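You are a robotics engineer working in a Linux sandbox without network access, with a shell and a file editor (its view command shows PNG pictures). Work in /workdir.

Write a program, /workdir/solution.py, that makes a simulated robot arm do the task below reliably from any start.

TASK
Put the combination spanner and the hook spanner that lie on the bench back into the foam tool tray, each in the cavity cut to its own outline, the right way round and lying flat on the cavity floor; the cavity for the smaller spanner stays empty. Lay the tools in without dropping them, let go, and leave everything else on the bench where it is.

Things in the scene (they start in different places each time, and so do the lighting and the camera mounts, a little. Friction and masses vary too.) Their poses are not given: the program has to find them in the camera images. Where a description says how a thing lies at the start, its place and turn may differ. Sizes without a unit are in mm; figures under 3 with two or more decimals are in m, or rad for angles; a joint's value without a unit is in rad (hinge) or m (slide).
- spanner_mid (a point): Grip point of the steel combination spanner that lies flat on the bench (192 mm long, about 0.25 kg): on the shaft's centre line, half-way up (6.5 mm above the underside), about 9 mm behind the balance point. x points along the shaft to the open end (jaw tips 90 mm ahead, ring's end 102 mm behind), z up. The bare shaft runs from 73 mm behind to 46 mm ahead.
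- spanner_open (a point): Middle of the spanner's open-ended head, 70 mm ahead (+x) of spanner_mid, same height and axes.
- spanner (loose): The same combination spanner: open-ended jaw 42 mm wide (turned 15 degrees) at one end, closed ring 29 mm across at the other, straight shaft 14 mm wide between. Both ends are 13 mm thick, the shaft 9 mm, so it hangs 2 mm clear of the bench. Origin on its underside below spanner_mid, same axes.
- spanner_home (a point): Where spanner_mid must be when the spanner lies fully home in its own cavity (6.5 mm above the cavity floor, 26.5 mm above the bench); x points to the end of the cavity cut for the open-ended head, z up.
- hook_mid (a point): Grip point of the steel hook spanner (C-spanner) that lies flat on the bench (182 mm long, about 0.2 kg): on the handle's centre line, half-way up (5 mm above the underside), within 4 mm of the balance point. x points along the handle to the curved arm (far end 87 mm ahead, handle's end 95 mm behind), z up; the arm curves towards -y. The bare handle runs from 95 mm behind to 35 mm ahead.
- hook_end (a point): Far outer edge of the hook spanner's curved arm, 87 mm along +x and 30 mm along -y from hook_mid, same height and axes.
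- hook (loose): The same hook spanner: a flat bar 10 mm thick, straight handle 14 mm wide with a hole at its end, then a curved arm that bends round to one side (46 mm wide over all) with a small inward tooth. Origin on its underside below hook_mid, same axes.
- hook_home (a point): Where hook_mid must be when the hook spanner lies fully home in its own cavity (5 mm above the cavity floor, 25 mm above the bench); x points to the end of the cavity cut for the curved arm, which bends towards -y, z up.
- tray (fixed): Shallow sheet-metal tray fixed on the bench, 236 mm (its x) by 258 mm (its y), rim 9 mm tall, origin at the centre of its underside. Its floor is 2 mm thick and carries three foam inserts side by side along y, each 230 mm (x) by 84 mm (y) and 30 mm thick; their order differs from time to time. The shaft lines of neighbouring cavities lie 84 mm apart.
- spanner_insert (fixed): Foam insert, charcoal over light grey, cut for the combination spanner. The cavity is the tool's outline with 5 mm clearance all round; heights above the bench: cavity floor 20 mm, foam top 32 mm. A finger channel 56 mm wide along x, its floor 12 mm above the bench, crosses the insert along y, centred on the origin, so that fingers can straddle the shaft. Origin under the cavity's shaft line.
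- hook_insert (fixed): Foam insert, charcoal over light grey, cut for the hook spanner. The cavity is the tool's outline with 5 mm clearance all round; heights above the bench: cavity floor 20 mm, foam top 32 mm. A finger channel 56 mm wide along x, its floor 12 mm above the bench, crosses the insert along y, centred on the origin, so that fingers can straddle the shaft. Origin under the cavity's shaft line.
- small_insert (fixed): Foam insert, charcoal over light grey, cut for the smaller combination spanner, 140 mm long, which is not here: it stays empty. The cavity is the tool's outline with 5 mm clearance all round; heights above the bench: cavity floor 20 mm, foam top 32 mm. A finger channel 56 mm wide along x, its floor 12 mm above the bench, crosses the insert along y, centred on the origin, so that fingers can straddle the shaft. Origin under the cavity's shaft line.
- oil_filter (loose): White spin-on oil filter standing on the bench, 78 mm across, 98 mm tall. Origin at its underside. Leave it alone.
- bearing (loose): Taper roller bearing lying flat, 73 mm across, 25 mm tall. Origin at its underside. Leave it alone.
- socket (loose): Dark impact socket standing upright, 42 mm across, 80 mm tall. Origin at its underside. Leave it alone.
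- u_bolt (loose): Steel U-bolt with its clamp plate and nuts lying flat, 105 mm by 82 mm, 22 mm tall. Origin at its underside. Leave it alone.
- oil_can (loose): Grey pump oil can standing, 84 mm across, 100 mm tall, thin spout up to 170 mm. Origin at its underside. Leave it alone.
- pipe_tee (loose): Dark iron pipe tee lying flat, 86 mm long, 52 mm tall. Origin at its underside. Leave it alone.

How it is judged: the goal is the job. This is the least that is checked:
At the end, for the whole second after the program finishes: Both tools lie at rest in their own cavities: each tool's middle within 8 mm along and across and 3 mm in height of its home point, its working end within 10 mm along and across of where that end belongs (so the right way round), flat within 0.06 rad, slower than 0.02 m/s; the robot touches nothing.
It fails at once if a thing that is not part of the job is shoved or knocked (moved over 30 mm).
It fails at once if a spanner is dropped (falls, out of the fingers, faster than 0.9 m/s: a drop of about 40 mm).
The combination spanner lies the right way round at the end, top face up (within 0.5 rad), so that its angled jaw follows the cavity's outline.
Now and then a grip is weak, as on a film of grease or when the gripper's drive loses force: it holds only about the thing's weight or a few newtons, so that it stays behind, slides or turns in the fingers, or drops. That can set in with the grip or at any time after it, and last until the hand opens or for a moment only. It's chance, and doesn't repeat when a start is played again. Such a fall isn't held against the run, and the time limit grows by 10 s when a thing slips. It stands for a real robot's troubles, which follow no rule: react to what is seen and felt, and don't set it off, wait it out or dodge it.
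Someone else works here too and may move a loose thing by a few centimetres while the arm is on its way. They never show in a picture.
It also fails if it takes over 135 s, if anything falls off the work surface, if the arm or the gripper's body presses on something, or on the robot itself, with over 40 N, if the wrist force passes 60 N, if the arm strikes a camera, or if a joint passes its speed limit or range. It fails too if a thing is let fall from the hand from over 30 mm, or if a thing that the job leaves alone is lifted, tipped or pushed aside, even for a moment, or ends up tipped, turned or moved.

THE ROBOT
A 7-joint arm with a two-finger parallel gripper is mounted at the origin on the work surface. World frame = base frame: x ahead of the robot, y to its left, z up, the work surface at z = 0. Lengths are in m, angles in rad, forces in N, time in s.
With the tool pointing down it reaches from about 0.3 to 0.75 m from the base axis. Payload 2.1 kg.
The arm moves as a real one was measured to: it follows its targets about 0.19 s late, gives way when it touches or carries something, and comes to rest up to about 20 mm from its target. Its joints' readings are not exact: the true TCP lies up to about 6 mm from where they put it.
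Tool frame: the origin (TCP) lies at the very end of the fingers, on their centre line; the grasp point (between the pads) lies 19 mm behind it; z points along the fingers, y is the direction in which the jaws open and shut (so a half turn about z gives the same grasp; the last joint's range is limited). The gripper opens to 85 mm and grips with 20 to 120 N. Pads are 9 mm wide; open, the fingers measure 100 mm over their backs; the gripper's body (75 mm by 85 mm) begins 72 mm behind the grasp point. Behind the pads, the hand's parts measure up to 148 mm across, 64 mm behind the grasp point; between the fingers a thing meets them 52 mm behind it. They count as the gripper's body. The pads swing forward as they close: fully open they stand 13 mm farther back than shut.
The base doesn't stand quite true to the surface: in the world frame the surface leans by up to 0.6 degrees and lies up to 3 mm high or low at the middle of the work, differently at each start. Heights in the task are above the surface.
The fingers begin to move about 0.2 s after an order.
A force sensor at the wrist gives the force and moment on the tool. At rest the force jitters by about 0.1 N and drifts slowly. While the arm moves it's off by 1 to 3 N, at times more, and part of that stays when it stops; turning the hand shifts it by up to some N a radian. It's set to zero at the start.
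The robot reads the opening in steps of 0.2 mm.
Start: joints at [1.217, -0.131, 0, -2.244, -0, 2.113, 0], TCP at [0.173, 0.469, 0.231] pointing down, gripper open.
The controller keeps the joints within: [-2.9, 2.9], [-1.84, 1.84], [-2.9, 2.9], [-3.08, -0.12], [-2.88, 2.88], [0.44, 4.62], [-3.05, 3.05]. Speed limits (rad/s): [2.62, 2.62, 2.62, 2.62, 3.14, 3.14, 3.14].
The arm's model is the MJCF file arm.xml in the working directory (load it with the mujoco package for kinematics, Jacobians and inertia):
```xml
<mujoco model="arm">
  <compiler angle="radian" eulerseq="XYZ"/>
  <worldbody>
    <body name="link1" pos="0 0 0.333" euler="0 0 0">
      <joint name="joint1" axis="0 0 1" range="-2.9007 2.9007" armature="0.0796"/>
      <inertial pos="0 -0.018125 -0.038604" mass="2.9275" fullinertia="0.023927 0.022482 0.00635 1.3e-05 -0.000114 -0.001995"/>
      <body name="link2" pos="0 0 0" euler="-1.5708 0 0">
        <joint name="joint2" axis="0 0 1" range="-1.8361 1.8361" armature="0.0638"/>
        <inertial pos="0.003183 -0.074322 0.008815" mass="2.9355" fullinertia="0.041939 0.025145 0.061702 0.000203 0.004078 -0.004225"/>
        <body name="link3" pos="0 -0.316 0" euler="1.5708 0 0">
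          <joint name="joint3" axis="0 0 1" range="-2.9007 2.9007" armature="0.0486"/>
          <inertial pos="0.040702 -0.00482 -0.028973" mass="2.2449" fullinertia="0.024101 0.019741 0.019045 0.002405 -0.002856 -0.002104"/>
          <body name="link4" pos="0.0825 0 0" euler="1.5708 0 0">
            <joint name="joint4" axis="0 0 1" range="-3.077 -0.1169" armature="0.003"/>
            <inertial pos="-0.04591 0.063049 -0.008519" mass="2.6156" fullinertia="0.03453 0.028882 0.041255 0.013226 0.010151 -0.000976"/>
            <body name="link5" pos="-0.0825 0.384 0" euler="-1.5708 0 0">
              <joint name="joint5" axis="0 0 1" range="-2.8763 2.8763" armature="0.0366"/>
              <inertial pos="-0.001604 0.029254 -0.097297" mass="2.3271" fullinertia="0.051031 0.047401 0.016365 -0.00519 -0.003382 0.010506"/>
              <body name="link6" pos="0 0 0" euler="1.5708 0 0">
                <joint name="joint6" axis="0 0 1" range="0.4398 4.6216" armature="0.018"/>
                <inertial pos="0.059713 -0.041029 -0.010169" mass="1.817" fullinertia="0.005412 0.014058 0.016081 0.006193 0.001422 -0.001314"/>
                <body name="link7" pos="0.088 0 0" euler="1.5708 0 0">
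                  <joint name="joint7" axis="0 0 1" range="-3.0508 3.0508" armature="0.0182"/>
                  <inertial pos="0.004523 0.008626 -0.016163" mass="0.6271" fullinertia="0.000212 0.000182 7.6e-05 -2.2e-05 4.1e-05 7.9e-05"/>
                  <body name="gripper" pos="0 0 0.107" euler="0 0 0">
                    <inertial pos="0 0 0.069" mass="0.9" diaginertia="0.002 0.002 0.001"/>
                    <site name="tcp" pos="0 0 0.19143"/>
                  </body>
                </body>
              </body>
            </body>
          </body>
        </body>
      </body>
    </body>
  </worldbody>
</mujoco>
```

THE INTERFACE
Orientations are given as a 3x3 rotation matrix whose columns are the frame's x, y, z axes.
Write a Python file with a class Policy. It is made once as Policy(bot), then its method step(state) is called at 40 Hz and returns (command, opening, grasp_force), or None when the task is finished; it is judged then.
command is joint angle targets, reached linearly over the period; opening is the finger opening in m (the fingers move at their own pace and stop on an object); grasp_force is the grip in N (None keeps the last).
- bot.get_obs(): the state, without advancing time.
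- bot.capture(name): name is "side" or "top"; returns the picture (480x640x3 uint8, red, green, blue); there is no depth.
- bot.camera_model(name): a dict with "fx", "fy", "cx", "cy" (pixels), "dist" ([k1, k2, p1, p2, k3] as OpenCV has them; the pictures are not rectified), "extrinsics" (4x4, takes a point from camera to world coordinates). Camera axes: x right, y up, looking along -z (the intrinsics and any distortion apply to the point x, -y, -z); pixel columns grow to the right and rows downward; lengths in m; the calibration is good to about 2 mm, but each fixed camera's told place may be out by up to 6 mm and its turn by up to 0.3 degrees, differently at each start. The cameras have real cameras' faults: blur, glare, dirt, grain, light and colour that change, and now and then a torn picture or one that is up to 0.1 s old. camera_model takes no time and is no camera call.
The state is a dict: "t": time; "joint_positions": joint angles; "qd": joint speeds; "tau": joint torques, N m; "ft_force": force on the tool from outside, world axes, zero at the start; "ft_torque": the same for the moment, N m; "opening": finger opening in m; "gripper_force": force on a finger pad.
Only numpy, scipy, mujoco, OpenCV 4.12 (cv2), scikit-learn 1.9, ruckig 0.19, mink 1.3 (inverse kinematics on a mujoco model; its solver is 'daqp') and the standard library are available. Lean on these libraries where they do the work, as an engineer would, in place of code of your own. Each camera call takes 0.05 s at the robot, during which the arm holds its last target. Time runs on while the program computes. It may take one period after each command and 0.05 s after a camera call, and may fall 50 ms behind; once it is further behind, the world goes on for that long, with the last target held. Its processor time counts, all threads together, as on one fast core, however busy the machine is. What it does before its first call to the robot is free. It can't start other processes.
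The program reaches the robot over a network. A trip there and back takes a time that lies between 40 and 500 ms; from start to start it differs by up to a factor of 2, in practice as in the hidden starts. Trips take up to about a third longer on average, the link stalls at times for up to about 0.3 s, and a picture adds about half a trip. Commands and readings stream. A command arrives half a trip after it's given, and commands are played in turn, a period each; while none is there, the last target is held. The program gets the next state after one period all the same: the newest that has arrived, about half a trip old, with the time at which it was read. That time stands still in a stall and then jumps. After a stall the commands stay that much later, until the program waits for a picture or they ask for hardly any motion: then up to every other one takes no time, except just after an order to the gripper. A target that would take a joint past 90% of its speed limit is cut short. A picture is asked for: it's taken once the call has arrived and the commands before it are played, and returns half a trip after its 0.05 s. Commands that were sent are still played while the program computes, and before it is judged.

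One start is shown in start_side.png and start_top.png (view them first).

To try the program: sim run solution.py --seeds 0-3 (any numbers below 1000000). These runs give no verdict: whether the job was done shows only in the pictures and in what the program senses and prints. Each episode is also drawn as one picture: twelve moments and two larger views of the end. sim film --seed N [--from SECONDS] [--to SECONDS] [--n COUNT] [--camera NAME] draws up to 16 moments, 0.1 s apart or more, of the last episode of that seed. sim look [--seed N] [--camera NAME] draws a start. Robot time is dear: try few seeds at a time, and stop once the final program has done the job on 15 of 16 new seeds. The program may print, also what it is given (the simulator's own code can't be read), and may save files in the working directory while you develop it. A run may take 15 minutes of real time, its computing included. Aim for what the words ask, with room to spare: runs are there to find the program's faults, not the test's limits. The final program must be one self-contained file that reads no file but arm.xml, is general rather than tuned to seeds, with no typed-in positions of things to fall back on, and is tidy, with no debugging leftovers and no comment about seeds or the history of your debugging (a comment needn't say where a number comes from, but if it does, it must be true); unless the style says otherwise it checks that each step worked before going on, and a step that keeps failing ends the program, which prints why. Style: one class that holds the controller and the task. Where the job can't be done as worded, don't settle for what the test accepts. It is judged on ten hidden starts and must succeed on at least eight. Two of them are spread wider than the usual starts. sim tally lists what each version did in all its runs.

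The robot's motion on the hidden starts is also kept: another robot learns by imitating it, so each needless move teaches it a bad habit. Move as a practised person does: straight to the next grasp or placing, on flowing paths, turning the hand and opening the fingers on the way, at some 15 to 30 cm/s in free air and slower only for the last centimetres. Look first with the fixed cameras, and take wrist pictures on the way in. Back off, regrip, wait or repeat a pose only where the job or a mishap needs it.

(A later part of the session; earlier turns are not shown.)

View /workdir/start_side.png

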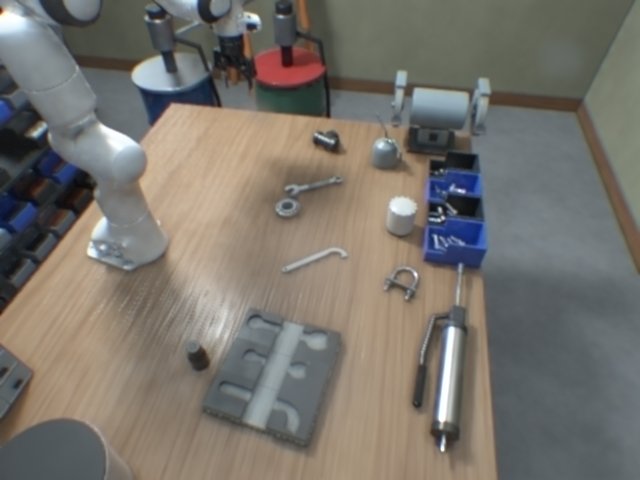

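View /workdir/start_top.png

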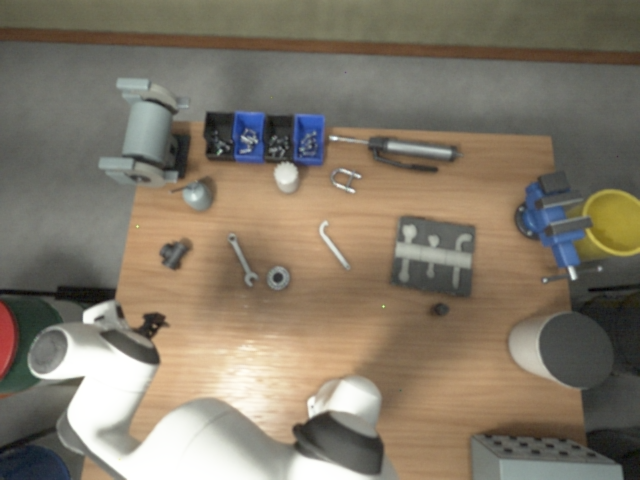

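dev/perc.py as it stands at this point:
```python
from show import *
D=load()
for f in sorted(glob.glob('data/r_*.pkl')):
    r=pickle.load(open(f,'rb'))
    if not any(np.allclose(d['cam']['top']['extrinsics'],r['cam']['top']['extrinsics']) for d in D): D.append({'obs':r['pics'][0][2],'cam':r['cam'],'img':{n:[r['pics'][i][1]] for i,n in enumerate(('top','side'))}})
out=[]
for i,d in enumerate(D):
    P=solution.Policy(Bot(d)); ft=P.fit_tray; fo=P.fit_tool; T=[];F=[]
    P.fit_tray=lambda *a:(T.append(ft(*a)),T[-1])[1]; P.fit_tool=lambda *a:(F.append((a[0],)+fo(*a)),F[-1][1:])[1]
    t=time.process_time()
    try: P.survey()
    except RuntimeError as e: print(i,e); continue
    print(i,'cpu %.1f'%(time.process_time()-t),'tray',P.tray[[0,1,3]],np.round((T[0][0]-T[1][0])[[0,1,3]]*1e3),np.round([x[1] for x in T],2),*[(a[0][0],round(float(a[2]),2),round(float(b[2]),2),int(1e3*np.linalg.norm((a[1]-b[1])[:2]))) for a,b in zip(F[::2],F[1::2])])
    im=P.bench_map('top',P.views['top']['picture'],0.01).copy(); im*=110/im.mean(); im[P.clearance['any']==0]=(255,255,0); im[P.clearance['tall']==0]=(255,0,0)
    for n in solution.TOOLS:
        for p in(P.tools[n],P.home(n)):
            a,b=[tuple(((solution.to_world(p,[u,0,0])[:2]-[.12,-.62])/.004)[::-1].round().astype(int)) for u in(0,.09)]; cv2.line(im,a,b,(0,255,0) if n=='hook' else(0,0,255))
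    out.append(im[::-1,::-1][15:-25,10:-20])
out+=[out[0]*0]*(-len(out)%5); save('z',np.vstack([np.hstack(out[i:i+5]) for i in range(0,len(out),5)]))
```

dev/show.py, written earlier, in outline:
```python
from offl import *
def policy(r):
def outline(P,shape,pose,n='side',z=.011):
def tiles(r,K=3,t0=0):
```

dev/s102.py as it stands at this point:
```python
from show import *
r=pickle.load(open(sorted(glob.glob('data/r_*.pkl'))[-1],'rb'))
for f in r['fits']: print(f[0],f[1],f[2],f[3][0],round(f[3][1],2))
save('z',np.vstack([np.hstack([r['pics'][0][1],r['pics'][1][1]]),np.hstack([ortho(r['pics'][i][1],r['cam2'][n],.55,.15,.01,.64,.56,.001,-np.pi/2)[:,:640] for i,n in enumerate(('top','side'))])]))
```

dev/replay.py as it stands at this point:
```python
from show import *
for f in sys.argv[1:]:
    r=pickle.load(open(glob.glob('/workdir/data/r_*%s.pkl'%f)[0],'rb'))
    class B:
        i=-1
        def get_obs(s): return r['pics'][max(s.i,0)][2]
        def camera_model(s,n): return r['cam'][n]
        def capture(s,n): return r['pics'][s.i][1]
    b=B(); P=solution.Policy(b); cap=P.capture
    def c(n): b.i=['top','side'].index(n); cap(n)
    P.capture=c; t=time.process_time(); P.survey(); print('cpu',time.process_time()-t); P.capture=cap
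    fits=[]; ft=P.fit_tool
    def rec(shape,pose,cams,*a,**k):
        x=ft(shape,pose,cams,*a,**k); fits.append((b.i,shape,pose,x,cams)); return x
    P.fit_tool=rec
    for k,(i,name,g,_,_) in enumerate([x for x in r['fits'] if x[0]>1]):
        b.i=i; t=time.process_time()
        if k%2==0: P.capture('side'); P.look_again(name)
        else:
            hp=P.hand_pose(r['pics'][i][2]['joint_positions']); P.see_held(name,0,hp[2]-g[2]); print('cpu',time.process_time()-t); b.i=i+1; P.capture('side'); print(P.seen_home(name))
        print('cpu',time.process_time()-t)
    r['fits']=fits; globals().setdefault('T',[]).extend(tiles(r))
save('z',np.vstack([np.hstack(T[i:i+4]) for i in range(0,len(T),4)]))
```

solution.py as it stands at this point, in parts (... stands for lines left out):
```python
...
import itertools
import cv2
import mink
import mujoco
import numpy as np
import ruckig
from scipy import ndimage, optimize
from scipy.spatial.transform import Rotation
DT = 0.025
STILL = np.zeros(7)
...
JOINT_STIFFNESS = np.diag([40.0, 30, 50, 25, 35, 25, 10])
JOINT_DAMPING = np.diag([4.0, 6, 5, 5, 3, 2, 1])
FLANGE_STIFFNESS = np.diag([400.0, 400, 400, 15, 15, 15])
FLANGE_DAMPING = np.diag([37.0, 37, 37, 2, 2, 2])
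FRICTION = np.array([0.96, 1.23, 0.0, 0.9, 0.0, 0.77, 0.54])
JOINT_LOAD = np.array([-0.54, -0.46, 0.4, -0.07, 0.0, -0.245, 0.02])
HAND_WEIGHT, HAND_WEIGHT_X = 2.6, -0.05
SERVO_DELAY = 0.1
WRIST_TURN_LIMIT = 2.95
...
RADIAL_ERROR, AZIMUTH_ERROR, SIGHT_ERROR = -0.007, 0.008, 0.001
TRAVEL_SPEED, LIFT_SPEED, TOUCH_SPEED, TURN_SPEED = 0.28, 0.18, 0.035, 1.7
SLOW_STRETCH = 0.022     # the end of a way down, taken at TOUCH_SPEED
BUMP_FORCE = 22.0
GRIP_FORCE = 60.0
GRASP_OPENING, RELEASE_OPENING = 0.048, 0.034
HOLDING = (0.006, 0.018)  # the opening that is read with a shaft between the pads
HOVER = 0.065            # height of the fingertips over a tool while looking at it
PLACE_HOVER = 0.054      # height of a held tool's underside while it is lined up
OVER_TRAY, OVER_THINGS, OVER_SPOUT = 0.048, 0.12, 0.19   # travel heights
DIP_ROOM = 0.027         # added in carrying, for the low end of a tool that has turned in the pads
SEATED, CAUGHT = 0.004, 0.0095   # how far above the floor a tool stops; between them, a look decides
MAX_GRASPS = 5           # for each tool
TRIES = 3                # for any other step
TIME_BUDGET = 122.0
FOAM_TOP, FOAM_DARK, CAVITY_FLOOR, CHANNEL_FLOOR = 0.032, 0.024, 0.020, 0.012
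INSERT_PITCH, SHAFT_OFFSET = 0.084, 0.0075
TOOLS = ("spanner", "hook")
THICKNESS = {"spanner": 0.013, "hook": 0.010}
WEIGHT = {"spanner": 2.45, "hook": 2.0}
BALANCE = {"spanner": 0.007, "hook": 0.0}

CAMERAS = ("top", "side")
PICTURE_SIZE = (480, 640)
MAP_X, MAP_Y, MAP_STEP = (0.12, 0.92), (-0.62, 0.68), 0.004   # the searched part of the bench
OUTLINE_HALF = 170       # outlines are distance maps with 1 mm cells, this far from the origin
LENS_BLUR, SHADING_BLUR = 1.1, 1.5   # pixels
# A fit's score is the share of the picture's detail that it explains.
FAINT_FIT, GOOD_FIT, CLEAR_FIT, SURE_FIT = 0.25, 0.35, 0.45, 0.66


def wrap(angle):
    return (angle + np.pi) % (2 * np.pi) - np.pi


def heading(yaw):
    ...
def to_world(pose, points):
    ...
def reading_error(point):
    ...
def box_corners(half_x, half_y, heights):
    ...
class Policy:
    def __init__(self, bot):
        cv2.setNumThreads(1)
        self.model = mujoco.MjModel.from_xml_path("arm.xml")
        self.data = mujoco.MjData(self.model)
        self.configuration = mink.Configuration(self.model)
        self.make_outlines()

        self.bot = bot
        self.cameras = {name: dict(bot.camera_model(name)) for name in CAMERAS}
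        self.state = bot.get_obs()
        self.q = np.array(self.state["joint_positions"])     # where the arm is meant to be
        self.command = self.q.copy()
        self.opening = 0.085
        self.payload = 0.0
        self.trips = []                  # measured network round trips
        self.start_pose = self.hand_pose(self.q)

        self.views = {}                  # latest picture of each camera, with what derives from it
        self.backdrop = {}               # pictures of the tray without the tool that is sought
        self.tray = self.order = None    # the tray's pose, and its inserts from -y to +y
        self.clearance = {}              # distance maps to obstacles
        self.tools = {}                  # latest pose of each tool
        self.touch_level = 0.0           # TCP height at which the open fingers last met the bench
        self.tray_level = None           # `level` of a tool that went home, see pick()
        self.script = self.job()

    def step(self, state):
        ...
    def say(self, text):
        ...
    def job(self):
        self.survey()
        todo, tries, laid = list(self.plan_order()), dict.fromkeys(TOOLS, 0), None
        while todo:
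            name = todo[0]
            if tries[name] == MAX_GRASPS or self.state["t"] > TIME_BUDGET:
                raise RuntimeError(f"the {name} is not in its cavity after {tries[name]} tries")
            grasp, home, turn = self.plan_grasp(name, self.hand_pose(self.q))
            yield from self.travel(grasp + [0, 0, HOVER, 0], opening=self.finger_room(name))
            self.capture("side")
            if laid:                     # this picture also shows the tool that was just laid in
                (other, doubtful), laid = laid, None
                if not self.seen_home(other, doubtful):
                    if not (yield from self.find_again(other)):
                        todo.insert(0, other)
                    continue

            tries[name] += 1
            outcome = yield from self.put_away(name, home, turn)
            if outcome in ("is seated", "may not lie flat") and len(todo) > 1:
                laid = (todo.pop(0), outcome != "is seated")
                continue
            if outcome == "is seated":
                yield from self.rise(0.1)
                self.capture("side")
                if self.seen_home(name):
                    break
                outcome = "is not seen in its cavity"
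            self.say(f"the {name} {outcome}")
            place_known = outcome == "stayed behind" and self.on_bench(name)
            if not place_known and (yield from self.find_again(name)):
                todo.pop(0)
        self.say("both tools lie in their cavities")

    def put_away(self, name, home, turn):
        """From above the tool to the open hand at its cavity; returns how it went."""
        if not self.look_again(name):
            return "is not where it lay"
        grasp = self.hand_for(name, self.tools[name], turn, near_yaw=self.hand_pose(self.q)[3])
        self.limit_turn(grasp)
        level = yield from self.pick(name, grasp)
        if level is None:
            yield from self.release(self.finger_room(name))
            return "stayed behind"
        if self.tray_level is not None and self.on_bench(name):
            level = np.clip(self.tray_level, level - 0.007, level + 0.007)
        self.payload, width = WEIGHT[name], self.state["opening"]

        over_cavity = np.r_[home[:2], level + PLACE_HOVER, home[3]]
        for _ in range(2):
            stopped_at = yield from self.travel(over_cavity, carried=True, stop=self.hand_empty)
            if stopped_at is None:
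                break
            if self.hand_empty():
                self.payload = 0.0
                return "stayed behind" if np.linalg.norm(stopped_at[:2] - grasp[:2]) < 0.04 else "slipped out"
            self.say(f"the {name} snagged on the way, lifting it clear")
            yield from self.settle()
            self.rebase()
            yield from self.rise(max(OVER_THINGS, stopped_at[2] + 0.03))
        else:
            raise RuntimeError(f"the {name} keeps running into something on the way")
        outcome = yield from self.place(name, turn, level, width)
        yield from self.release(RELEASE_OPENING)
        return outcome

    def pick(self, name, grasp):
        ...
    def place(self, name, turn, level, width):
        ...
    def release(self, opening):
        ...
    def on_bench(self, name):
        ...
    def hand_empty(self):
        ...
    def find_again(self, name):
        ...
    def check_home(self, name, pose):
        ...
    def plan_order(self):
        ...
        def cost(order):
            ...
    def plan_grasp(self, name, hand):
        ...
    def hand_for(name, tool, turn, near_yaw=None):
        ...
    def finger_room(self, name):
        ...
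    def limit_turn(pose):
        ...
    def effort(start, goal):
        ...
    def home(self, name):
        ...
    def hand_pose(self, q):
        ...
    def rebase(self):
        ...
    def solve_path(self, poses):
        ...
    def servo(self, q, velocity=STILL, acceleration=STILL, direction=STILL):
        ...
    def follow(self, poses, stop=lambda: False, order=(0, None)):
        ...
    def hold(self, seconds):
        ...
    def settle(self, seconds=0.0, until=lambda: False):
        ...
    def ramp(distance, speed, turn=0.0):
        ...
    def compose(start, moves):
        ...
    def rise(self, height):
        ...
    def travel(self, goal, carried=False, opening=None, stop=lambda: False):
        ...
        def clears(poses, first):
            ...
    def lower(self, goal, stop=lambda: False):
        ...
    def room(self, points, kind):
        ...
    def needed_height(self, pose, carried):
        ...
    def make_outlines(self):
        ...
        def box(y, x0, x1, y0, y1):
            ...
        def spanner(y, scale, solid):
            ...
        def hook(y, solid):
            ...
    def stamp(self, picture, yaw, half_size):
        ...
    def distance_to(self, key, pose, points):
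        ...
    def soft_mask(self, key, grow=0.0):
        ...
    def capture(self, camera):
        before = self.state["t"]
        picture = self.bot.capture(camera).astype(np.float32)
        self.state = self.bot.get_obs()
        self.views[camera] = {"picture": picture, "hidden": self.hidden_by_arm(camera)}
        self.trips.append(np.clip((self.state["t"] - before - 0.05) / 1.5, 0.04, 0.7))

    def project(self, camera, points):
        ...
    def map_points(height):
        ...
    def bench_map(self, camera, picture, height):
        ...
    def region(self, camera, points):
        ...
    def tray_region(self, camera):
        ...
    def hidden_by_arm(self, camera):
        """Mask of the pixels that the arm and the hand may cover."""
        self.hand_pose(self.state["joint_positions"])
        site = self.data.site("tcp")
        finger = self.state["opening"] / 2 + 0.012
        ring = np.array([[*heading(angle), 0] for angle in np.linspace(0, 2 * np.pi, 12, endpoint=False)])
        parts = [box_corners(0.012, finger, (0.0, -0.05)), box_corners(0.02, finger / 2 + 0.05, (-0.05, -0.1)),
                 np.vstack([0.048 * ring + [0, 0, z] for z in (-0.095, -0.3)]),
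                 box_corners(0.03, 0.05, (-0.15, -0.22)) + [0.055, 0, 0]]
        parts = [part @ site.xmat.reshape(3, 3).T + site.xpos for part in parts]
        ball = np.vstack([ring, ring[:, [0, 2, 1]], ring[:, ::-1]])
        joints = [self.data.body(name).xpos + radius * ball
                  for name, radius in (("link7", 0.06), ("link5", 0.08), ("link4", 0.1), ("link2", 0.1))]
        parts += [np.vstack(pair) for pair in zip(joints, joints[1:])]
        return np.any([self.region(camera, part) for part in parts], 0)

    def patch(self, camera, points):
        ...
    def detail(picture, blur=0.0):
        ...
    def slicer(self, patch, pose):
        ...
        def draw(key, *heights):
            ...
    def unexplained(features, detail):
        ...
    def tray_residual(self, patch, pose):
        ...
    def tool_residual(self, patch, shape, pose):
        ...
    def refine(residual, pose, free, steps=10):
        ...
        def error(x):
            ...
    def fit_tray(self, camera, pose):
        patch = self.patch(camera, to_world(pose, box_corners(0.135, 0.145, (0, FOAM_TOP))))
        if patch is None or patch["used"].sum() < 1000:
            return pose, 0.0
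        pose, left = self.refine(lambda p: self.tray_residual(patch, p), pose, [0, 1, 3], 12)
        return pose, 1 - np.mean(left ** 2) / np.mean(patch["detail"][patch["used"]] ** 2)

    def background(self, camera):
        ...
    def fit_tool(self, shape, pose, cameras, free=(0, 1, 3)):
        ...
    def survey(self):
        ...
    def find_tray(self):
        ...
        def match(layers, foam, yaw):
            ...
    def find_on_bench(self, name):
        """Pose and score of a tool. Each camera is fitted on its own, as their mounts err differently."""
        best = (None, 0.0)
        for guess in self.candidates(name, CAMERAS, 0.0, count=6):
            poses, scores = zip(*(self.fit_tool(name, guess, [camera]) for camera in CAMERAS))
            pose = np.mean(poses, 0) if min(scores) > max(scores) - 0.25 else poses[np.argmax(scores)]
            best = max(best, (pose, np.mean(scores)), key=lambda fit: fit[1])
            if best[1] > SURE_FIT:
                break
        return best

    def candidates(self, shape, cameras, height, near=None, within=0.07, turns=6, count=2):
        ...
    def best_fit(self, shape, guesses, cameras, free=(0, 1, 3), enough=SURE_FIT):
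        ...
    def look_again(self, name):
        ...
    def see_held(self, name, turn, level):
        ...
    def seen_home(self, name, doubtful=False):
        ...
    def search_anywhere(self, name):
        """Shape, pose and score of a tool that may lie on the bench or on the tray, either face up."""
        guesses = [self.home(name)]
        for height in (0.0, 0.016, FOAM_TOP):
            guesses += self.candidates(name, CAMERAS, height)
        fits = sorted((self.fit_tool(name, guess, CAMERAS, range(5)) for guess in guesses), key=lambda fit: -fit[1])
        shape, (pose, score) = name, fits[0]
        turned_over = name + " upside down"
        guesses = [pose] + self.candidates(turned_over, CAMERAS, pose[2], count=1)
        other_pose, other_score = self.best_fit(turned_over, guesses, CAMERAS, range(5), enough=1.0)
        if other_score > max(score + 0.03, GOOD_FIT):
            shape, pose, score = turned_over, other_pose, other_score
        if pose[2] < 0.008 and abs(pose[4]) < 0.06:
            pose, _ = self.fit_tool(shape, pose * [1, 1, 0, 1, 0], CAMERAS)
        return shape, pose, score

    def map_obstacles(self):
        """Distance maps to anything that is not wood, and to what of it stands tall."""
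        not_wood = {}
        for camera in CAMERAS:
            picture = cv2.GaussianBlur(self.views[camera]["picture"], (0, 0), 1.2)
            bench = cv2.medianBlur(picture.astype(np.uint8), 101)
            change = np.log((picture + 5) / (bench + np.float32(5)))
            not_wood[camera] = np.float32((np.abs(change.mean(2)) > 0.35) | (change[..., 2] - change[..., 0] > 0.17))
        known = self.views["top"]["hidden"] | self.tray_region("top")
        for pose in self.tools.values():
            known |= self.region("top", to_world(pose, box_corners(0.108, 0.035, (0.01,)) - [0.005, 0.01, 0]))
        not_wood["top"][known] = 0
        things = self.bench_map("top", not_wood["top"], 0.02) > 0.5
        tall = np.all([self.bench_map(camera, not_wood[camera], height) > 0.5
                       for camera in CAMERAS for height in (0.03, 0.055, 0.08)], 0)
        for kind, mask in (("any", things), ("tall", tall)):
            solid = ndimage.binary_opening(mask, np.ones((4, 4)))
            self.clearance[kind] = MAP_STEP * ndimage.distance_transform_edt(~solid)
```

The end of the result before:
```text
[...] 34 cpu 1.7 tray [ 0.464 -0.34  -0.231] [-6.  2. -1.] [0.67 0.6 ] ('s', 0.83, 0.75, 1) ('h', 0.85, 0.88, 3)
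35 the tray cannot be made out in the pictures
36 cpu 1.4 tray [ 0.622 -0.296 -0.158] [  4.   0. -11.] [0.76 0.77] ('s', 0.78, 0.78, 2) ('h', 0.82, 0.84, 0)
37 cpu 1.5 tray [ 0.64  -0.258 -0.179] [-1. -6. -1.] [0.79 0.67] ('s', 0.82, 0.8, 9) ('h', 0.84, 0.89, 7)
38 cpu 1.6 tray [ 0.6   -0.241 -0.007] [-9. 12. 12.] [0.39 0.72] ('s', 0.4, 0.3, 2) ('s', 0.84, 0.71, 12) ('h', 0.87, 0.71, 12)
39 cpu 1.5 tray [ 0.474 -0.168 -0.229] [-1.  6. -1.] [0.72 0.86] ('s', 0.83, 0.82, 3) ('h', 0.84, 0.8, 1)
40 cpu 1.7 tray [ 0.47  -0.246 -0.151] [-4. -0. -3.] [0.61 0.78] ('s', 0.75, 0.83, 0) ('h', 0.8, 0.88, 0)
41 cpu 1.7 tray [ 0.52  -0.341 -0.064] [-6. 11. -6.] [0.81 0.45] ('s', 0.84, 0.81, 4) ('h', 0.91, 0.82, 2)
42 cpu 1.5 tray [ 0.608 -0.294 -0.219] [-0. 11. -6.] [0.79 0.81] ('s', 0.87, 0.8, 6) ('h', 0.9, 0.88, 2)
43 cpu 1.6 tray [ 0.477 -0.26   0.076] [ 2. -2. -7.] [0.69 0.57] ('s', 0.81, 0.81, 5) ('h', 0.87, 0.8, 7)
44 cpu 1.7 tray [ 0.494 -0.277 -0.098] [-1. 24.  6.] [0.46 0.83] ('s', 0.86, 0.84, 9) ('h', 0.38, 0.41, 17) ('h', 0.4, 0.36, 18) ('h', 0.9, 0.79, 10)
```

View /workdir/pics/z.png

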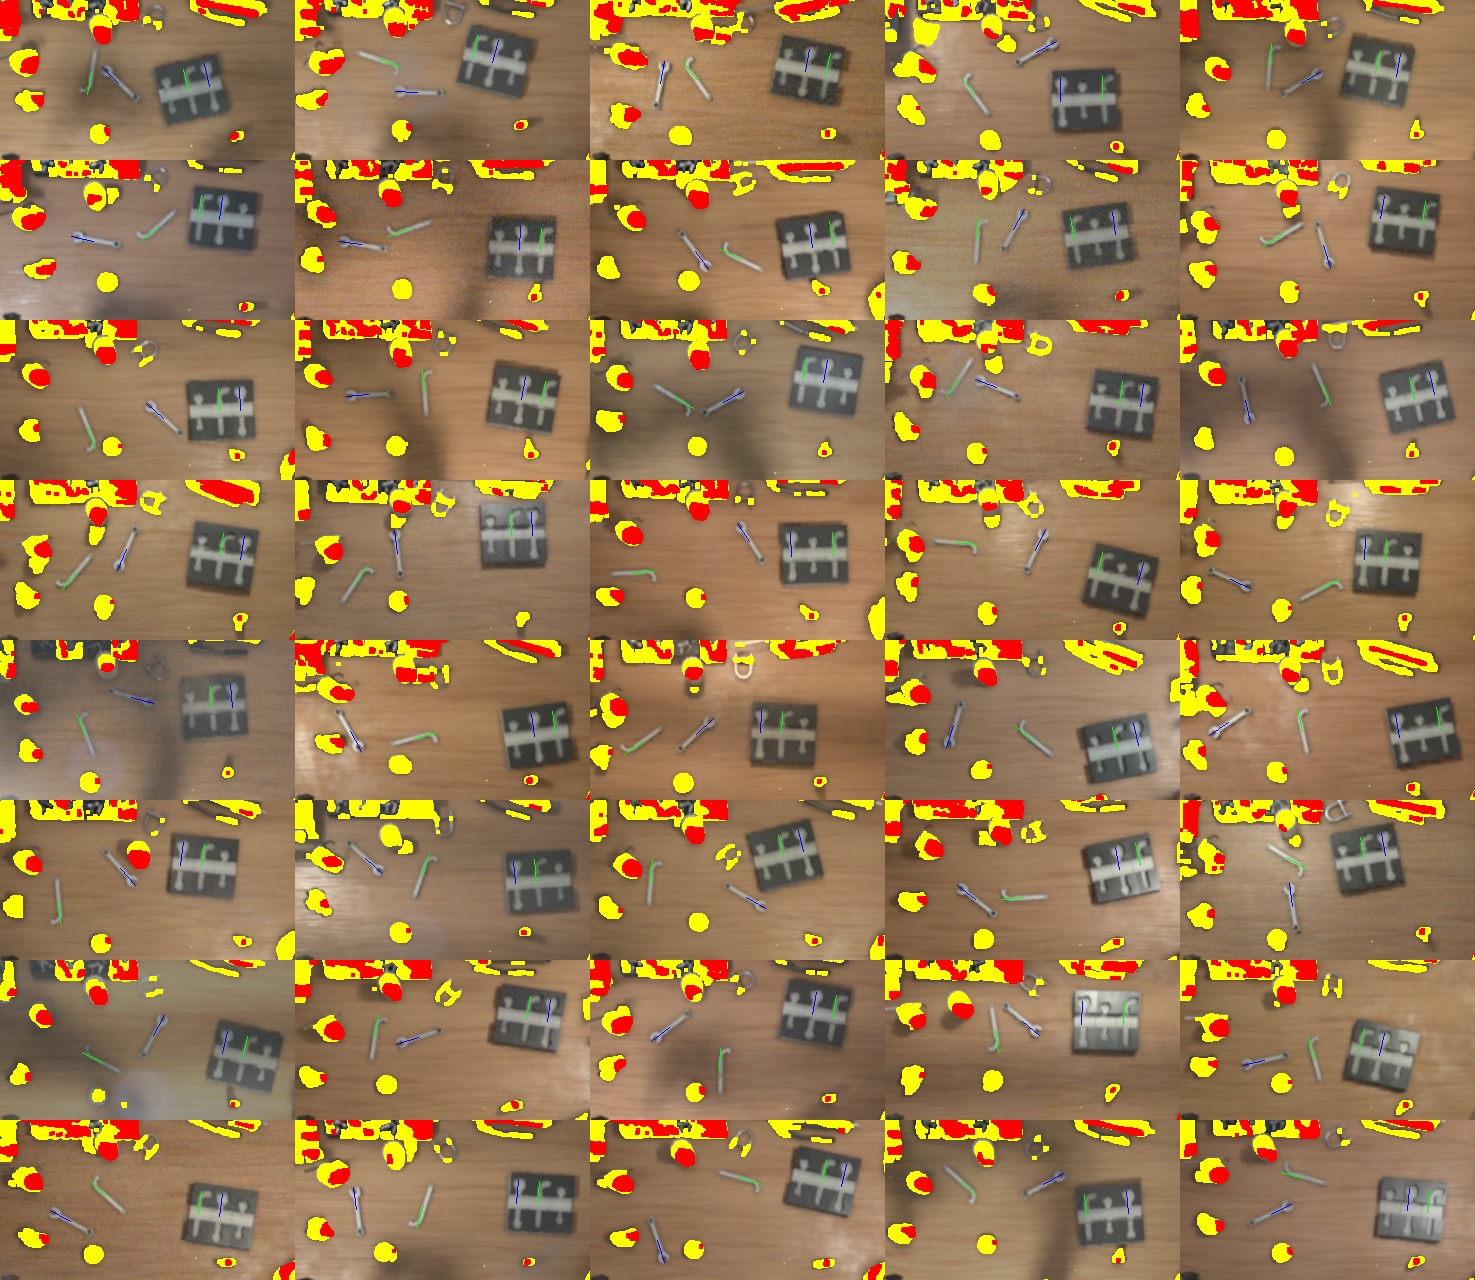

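```bash
cd /workdir; python - <<'E'
s=open('solution.py').read()
def rep(a,b):
    global s
    assert s.count(a)==1,(a,s.count(a)); s=s.replace(a,b)
rep('''        patch = self.patch(camera, to_world(pose, box_corners(0.135, 0.145, (0, FOAM_TOP))))''','''        """The refined pose and its score. A scan comes first, as parallel edges make false minima."""
        patch = self.patch(camera, to_world(pose, box_corners(0.138, 0.15, (0, FOAM_TOP))))''')
rep('''        pose, left = self.refine(lambda p: self.tray_residual''','''        for axis, steps in ((1, 5), (0, 3)):
            scan = [np.r_[to_world(pose, 0.003 * i * np.eye(3)[axis]), pose[3:]] for i in range(-steps, steps + 1)]
            pose = min(scan, key=lambda p: np.sum(self.tray_residual(patch, p) ** 2))
        pose, left = self.refine(lambda p: self.tray_residual''')
rep('''            not_wood[camera] = np.float32((np.abs(change.mean(2)) > 0.35) | (change[..., 2] - change[..., 0] > 0.17))
''','''            warmth = np.log((picture[..., 0] + 5) / (picture[..., 2] + 5))
            wood = self.region(camera, box_corners(0.2, 0.3, (0,)) + [0.5, 0.1, 0])
            contrast = np.median(warmth[wood]) - np.median(warmth[self.tray_region(camera)])
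            greyer = change[..., 2] - change[..., 0] > np.clip(0.33 * contrast, 0.07, 0.17)
            not_wood[camera] = np.float32(greyer | (np.abs(change.mean(2)) > np.clip(0.7 * contrast, 0.2, 0.35)))
''')
open('solution.py','w').write(s)
E
cd dev; OMP_NUM_THREADS=1 OPENBLAS_NUM_THREADS=1 python perc.py
```

View /workdir/pics/z.png

```text
0 cpu 1.6 tray [ 0.495 -0.122  0.222] [-7. 15.  3.] [0.78 0.72] ('s', 0.76, 0.7, 0) ('h', 0.79, 0.72, 3)
1 cpu 1.6 tray [ 0.607 -0.16  -0.245] [ 6.  1. -2.] [0.81 0.65] ('s', 0.84, 0.81, 2) ('h', 0.87, 0.84, 2)
2 cpu 1.6 tray [ 0.572 -0.23  -0.205] [-1. -0. -8.] [0.5  0.68] ('s', 0.76, 0.81, 1) ('h', 0.77, 0.86, 0)
3 cpu 1.6 tray [ 0.458 -0.157  0.042] [-4.  1. -1.] [0.7 0.6] ('s', 0.8, 0.74, 3) ('h', 0.88, 0.9, 5)
4 cpu 1.5 tray [ 0.567 -0.152 -0.212] [-2.  1. -1.] [0.71 0.62] ('s', 0.81, 0.73, 3) ('h', 0.85, 0.59, 2)
5 cpu 1.7 tray [ 0.616 -0.246 -0.108] [-5.  4. -8.] [0.82 0.62] ('s', 0.84, 0.66, 4) ('h', 0.91, 0.57, 1)
6 cpu 1.7 tray [ 0.5   -0.267 -0.06 ] [-2. -6.  7.] [0.45 0.66] ('s', 0.7, 0.82, 1) ('h', 0.67, 0.81, 1)
7 cpu 1.6 tray [ 0.51  -0.258  0.14 ] [ 2.  5. -3.] [0.7  0.63] ('s', 0.86, 0.83, 3) ('h', 0.9, 0.85, 1)
8 cpu 1.8 tray [ 0.55  -0.205  0.139] [ 8.  1. -6.] [0.48 0.64] ('s', 0.63, 0.74, 4) ('h', 0.6, 0.89, 4)
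9 cpu 1.8 tray [ 0.612 -0.257 -0.136] [ 2. -2. -6.] [0.7  0.59] ('s', 0.85, 0.79, 2) ('h', 0.77, 0.7, 2)
10 cpu 1.6 tray [ 0.493 -0.247  0.043] [-7.  2. -9.] [0.79 0.72] ('s', 0.88, 0.84, 3) ('h', 0.72, 0.62, 8)
11 cpu 1.7 tray [ 0.537 -0.274 -0.168] [0. 4. 8.] [0.66 0.61] ('s', 0.79, 0.75, 0) ('h', 0.87, 0.86, 0)
12 cpu 1.6 tray [ 0.566 -0.206  0.093] [-3. -4. -3.] [0.4  0.64] ('s', 0.67, 0.81, 3) ('h', 0.68, 0.73, 1)
13 cpu 1.7 tray [ 0.606 -0.304 -0.16 ] [ -4. -13.  -1.] [0.8  0.68] ('s', 0.88, 0.81, 1) ('h', 0.89, 0.79, 2)
14 cpu 1.9 tray [ 0.522 -0.308 -0.141] [ 2. -3.  1.] [0.57 0.58] ('s', 0.78, 0.78, 4) ('h', 0.4, 0.28, 5) ('h', 0.67, 0.75, 6)
15 cpu 1.6 tray [ 0.543 -0.307  0.233] [-3.  5.  1.] [0.76 0.53] ('s', 0.49, 0.46, 4) ('s', 0.82, 0.59, 3) ('h', 0.9, 0.84, 2)
16 cpu 1.7 tray [ 0.553 -0.25  -0.156] [-1.  3. -3.] [0.69 0.59] ('s', 0.86, 0.74, 1) ('h', 0.85, 0.8, 0)
17 cpu 1.6 tray [ 0.638 -0.234  0.043] [-3. -3.  4.] [0.59 0.34] ('s', 0.81, 0.7, 3) ('h', 0.85, 0.77, 4)
18 cpu 1.6 tray [ 0.556 -0.259  0.024] [-9.  2. -2.] [0.7  0.67] ('s', 0.85, 0.78, 2) ('h', 0.86, 0.87, 8)
19 cpu 1.7 tray [ 0.457 -0.299 -0.248] [ -2. -10.   4.] [0.7  0.46] ('s', 0.76, 0.79, 2) ('h', 0.85, 0.82, 4)
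20 cpu 1.8 tray [ 0.532 -0.19  -0.075] [  3. -14.   0.] [0.67 0.74] ('s', 0.79, 0.73, 4) ('h', 0.82, 0.84, 0)
21 cpu 1.7 tray [ 0.584 -0.216  0.068] [-6. -3.  0.] [0.54 0.68] ('s', 0.6, 0.73, 4) ('h', 0.32, 0.31, 5) ('h', 0.71, 0.89, 7)
22 cpu 1.5 tray [ 0.473 -0.327  0.143] [-3. -0. -1.] [0.76 0.48] ('s', 0.82, 0.77, 4) ('h', 0.82, 0.79, 3)
23 cpu 1.7 tray [ 0.483 -0.135 -0.051] [1. 8. 4.] [0.71 0.66] ('s', 0.84, 0.79, 0) ('h', 0.88, 0.85, 1)
24 cpu 1.7 tray [ 0.422 -0.301  0.202] [-7. -5. -6.] [0.74 0.71] ('s', 0.82, 0.76, 10) ('h', 0.84, 0.79, 7)
25 cpu 1.7 tray [ 0.486 -0.329  0.176] [-5. -3. -4.] [0.75 0.54] ('s', 0.84, 0.82, 6) ('h', 0.87, 0.9, 3)
26 cpu 1.6 tray [ 0.598 -0.196  0.048] [-1.  7.  8.] [0.74 0.48] ('s', 0.8, 0.72, 5) ('h', 0.78, 0.73, 5)
27 cpu 1.8 tray [ 0.589 -0.177 -0.097] [ 5. 11.  1.] [0.79 0.77] ('s', 0.83, 0.41, 5) ('s', 0.42, 0.53, 1) ('s', 0.4, 0.45, 0) ('s', 0.47, 0.14, 4) ('s', 0.21, 0.31, 0) ('s', 0.29, 0.5, 0) ('h', 0.88, 0.9, 2)
28 cpu 1.6 tray [ 0.529 -0.334  0.066] [  6. -11.   8.] [0.76 0.54] ('s', 0.86, 0.72, 3) ('h', 0.86, 0.58, 2)
29 cpu 1.5 tray [ 0.632 -0.143  0.243] [-8. 10.  2.] [0.8  0.74] ('s', 0.88, 0.85, 1) ('h', 0.88, 0.88, 1)
30 cpu 1.7 tray [ 0.581 -0.309  0.207] [ 1. 16. -3.] [0.73 0.8 ] ('s', 0.86, 0.82, 4) ('h', 0.85, 0.85, 3)
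31 cpu 1.6 tray [ 0.567 -0.18   0.083] [-10.   2.  -0.] [0.78 0.64] ('s', 0.85, 0.84, 6) ('h', 0.86, 0.91, 6)
32 cpu 1.6 tray [ 0.622 -0.109  0.183] [-1.  5.  5.] [0.64 0.7 ] ('s', 0.79, 0.8, 4) ('h', 0.81, 0.82, 3)
33 cpu 1.6 tray [ 0.538 -0.163 -0.092] [ 1.  4. -9.] [0.49 0.59] ('s', 0.73, 0.75, 4) ('h', 0.77, 0.89, 5)
34 cpu 1.9 tray [ 0.463 -0.34  -0.231] [-6.  1. -1.] [0.67 0.59] ('s', 0.83, 0.75, 1) ('h', 0.85, 0.88, 3)
35 cpu 1.7 tray [ 0.518 -0.149 -0.013] [9. 1. 2.] [0.47 0.66] ('s', 0.72, 0.81, 2) ('h', 0.74, 0.89, 1)
36 cpu 1.7 tray [ 0.622 -0.296 -0.158] [  4.   0. -10.] [0.75 0.76] ('s', 0.78, 0.78, 1) ('h', 0.82, 0.84, 0)
37 cpu 1.7 tray [ 0.64  -0.258 -0.18 ] [-1. -6. -2.] [0.78 0.66] ('s', 0.82, 0.8, 9) ('h', 0.84, 0.89, 7)
38 cpu 1.8 tray [ 0.605 -0.244 -0.011] [0. 7. 4.] [0.7  0.71] ('s', 0.84, 0.71, 1) ('h', 0.87, 0.76, 0)
39 cpu 1.6 tray [ 0.474 -0.168 -0.229] [-1.  6. -1.] [0.71 0.86] ('s', 0.83, 0.82, 3) ('h', 0.84, 0.8, 1)
40 cpu 1.8 tray [ 0.47  -0.246 -0.151] [-4. -0. -3.] [0.6  0.78] ('s', 0.75, 0.83, 0) ('h', 0.8, 0.88, 0)
41 cpu 1.6 tray [ 0.52  -0.341 -0.064] [-6. 11. -7.] [0.81 0.44] ('s', 0.84, 0.81, 4) ('h', 0.91, 0.82, 2)
42 cpu 1.8 tray [ 0.608 -0.294 -0.218] [-0. 11. -5.] [0.78 0.81] ('s', 0.87, 0.8, 6) ('h', 0.9, 0.88, 2)
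43 cpu 1.7 tray [ 0.477 -0.26   0.076] [ 2. -2. -7.] [0.69 0.56] ('s', 0.81, 0.81, 4) ('h', 0.87, 0.8, 7)
44 cpu 1.8 tray [ 0.496 -0.281 -0.101] [ 3. 16. -0.] [0.76 0.83] ('s', 0.86, 0.84, 1) ('h', 0.9, 0.75, 2)
```

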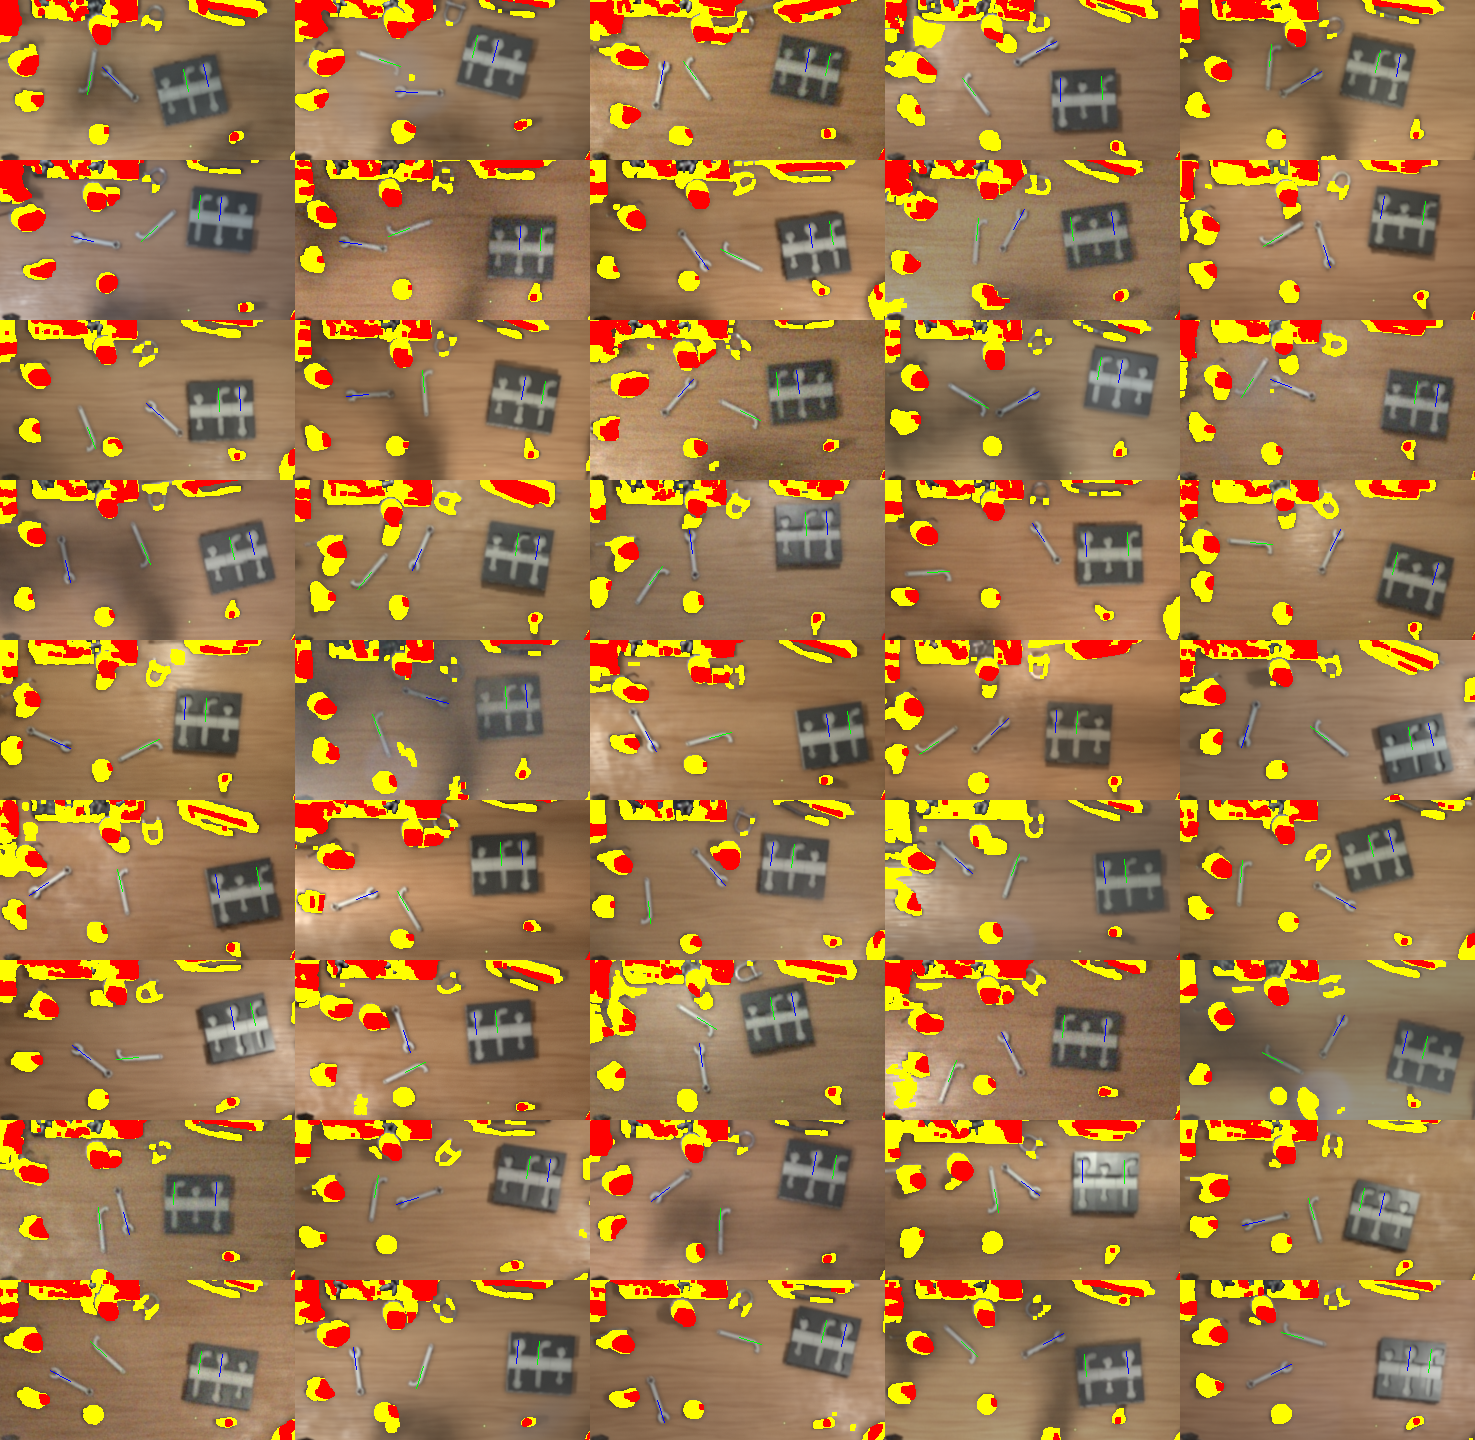

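```bash
cd /workdir; python - <<'E'
s=open('solution.py').read()
def rep(a,b):
    global s
    assert s.count(a)==1,(a,s.count(a)); s=s.replace(a,b)
rep('(pose, np.mean(scores)), key','(pose, (np.mean(scores) + max(scores)) / 2), key')
rep('FAINT_FIT, GOOD_FIT, CLEAR_FIT, SURE_FIT = 0.25, 0.35, 0.45, 0.66','FAINT_FIT, GOOD_FIT, CLEAR_FIT, SURE_FIT = 0.25, 0.35, 0.45, 0.68')
rep('''        self.clearance = {}              # distance maps to obstacles
''','''        self.clearance = {}              # distance maps to obstacles
        self.covered = dict.fromkeys(CAMERAS, False)     # the pixels that tall things cover
''')
rep('"hidden": self.hidden_by_arm(camera)}','"hidden": self.hidden_by_arm(camera) | self.covered[camera]}')
rep('''            self.clearance[kind] = MAP_STEP * ndimage.distance_transform_edt(~solid)''','''            self.clearance[kind] = MAP_STEP * ndimage.distance_transform_edt(~solid)

        columns = np.zeros(PICTURE_SIZE, np.uint8)
        for height in np.linspace(0, 0.1, 11):
            pixels = self.project("side", self.map_points(height)[self.clearance["tall"] < 0.015])
            columns[tuple(np.clip(pixels[:, ::-1].round().astype(int), 0, np.subtract(PICTURE_SIZE, 1)).T)] = 1
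        bulky = cv2.morphologyEx(not_wood["side"], cv2.MORPH_OPEN, np.ones((9, 9))) * ~self.tray_region("side")
        self.covered["side"] = cv2.dilate(cv2.dilate(columns, np.ones((5, 5))) * bulky, np.ones((7, 7))) > 0''')
rep('''"""Distance maps to anything that is not wood, and to what of it stands tall."""''','''"""Distance maps to anything that is not wood and to what stands tall, and what that hides."""''')
rep('''        if pose[2] < 0.008 and abs(pose[4]) < 0.06:''','''        if (pose[2] < 0.008 and abs(pose[4]) < 0.06) or self.distance_to("pan", self.tray, pose[None, :3]) > 0.04:''')
rep('("link7", 0.06), ("link5", 0.08)','("link7", 0.055), ("link5", 0.06)')
rep('''        todo, tries, laid = list(self.plan_order()), dict.fromkeys(TOOLS, 0), None
''','''        todo, tries = list(self.plan_order()), dict.fromkeys(TOOLS, 0)
        laid = outcome = None
''')
rep('''            outcome = yield from self.put_away(name, home, turn)
''','''            before = outcome
            # A tool that the side camera cannot make out is taken where both cameras just found it.
            if self.look_again(name) or before == "is not where it lay":
                outcome = yield from self.put_away(name, home, turn)
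            else:
                outcome = "is not where it lay"
''')
rep('''        if not self.look_again(name):
            return "is not where it lay"
''','')
rep('''place_known = outcome == "stayed behind" and self.on_bench(name)''','''place_known = outcome == "stayed behind" and outcome != before and self.on_bench(name)''')
open('solution.py','w').write(s)
E
cd dev; cat > chk.py <<'E'
from show import *
D=load()
for f in sorted(glob.glob('data/r_*.pkl')):
    r=pickle.load(open(f,'rb'))
    if not any(np.allclose(d['cam']['top']['extrinsics'],r['cam']['top']['extrinsics']) for d in D): D.append({'obs':r['pics'][0][2],'cam':r['cam'],'img':{n:[r['pics'][i][1]] for i,n in enumerate(('top','side'))}})
T=[];C=[]
for i in(17,19,22,41,27,31,4,14):
    P=solution.Policy(Bot(D[i])); P.survey(); im=P.views['side']['picture']
    if len(T)<4:
        c=P.project('side',P.tray[:3]).astype(int)-(80,85); K=2.5; v=cv2.resize(im[c[1]:c[1]+160,c[0]:c[0]+160],None,fx=K,fy=K,interpolation=cv2.INTER_CUBIC).clip(0,255).astype(np.uint8)
        for cs in cv2.findContours((P.outlines[P.order]<0).astype(np.uint8),cv2.RETR_LIST,1)[0]:
            p=(cs[::5,0]-170)/1e3
            for x in (P.project('side',solution.to_world(P.tray,np.c_[p,np.full(len(p),.032)]))-c+.5)*K-.5: v[int(x[1]+.5)%400,int(x[0]+.5)%400]=(255,0,0)
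        T.append(v)
    else:
        P.capture('side'); print(i,[round(P.fit_tool(n,P.tools[n],['side'])[1],2) for n in solution.TOOLS])
        v=cv2.resize(im[100:300,260:460],None,fx=2,fy=2).astype(np.uint8); cv2.drawContours(v,cv2.findContours(cv2.resize(P.covered['side'][100:300,260:460].astype(np.uint8),None,fx=2,fy=2),1,1)[0],-1,(255,0,0)); C.append(v)
E=[]
for f,k in(('747351',3),('134917',5),('134917',3),('400234',-3)):
    r=pickle.load(open(glob.glob('data/r_*%s.pkl'%f)[0],'rb')); P=policy(r); n,im,P.state=r['pics'][k]; v=im.copy(); cv2.drawContours(v,cv2.findContours(P.hidden_by_arm(n).astype(np.uint8),1,1)[0],-1,(255,0,0)); E.append(v[80:,100:500])
save('z',np.vstack([np.hstack(T),np.hstack(C),np.hstack(E)]))
E
OMP_NUM_THREADS=1 OPENBLAS_NUM_THREADS=1 python chk.py
```

View /workdir/pics/z.png

```text
27 [np.float64(0.78), np.float64(0.91)]
31 [np.float64(0.86), np.float64(0.91)]
4 [np.float64(0.74), np.float64(0.68)]
14 [np.float64(0.78), np.float64(0.89)]
```

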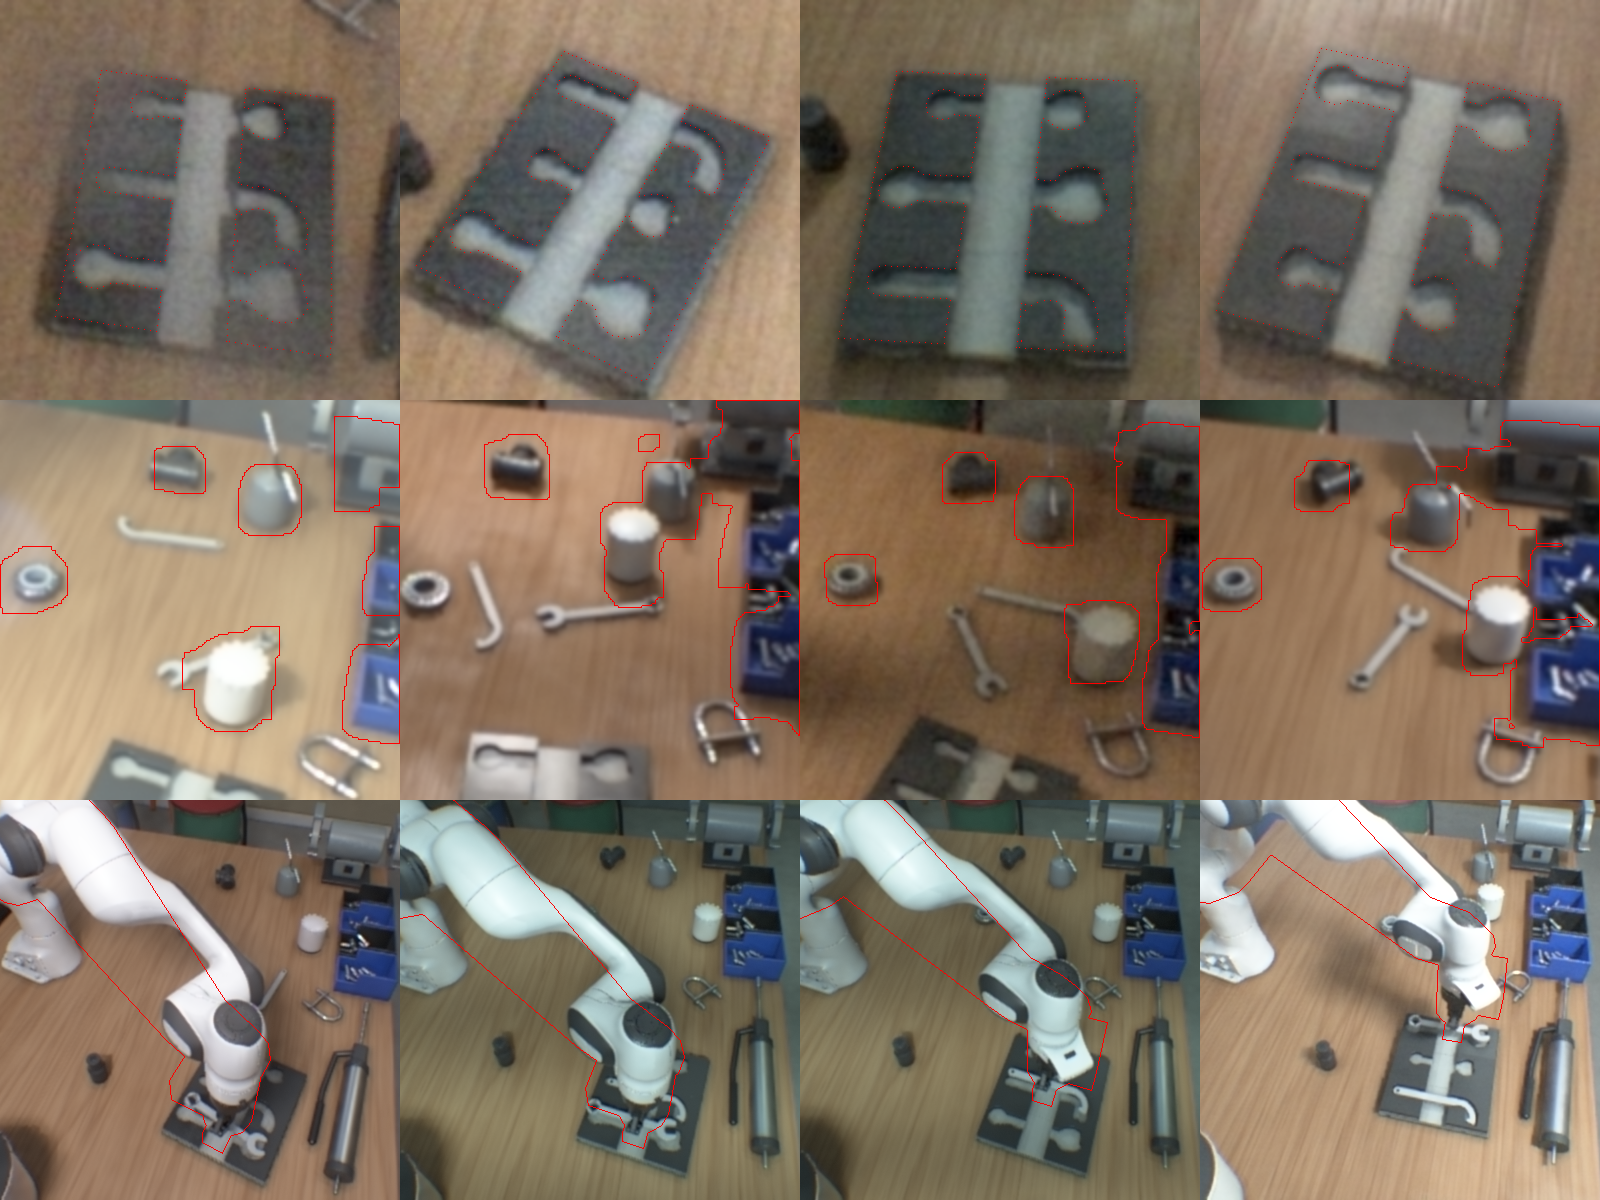

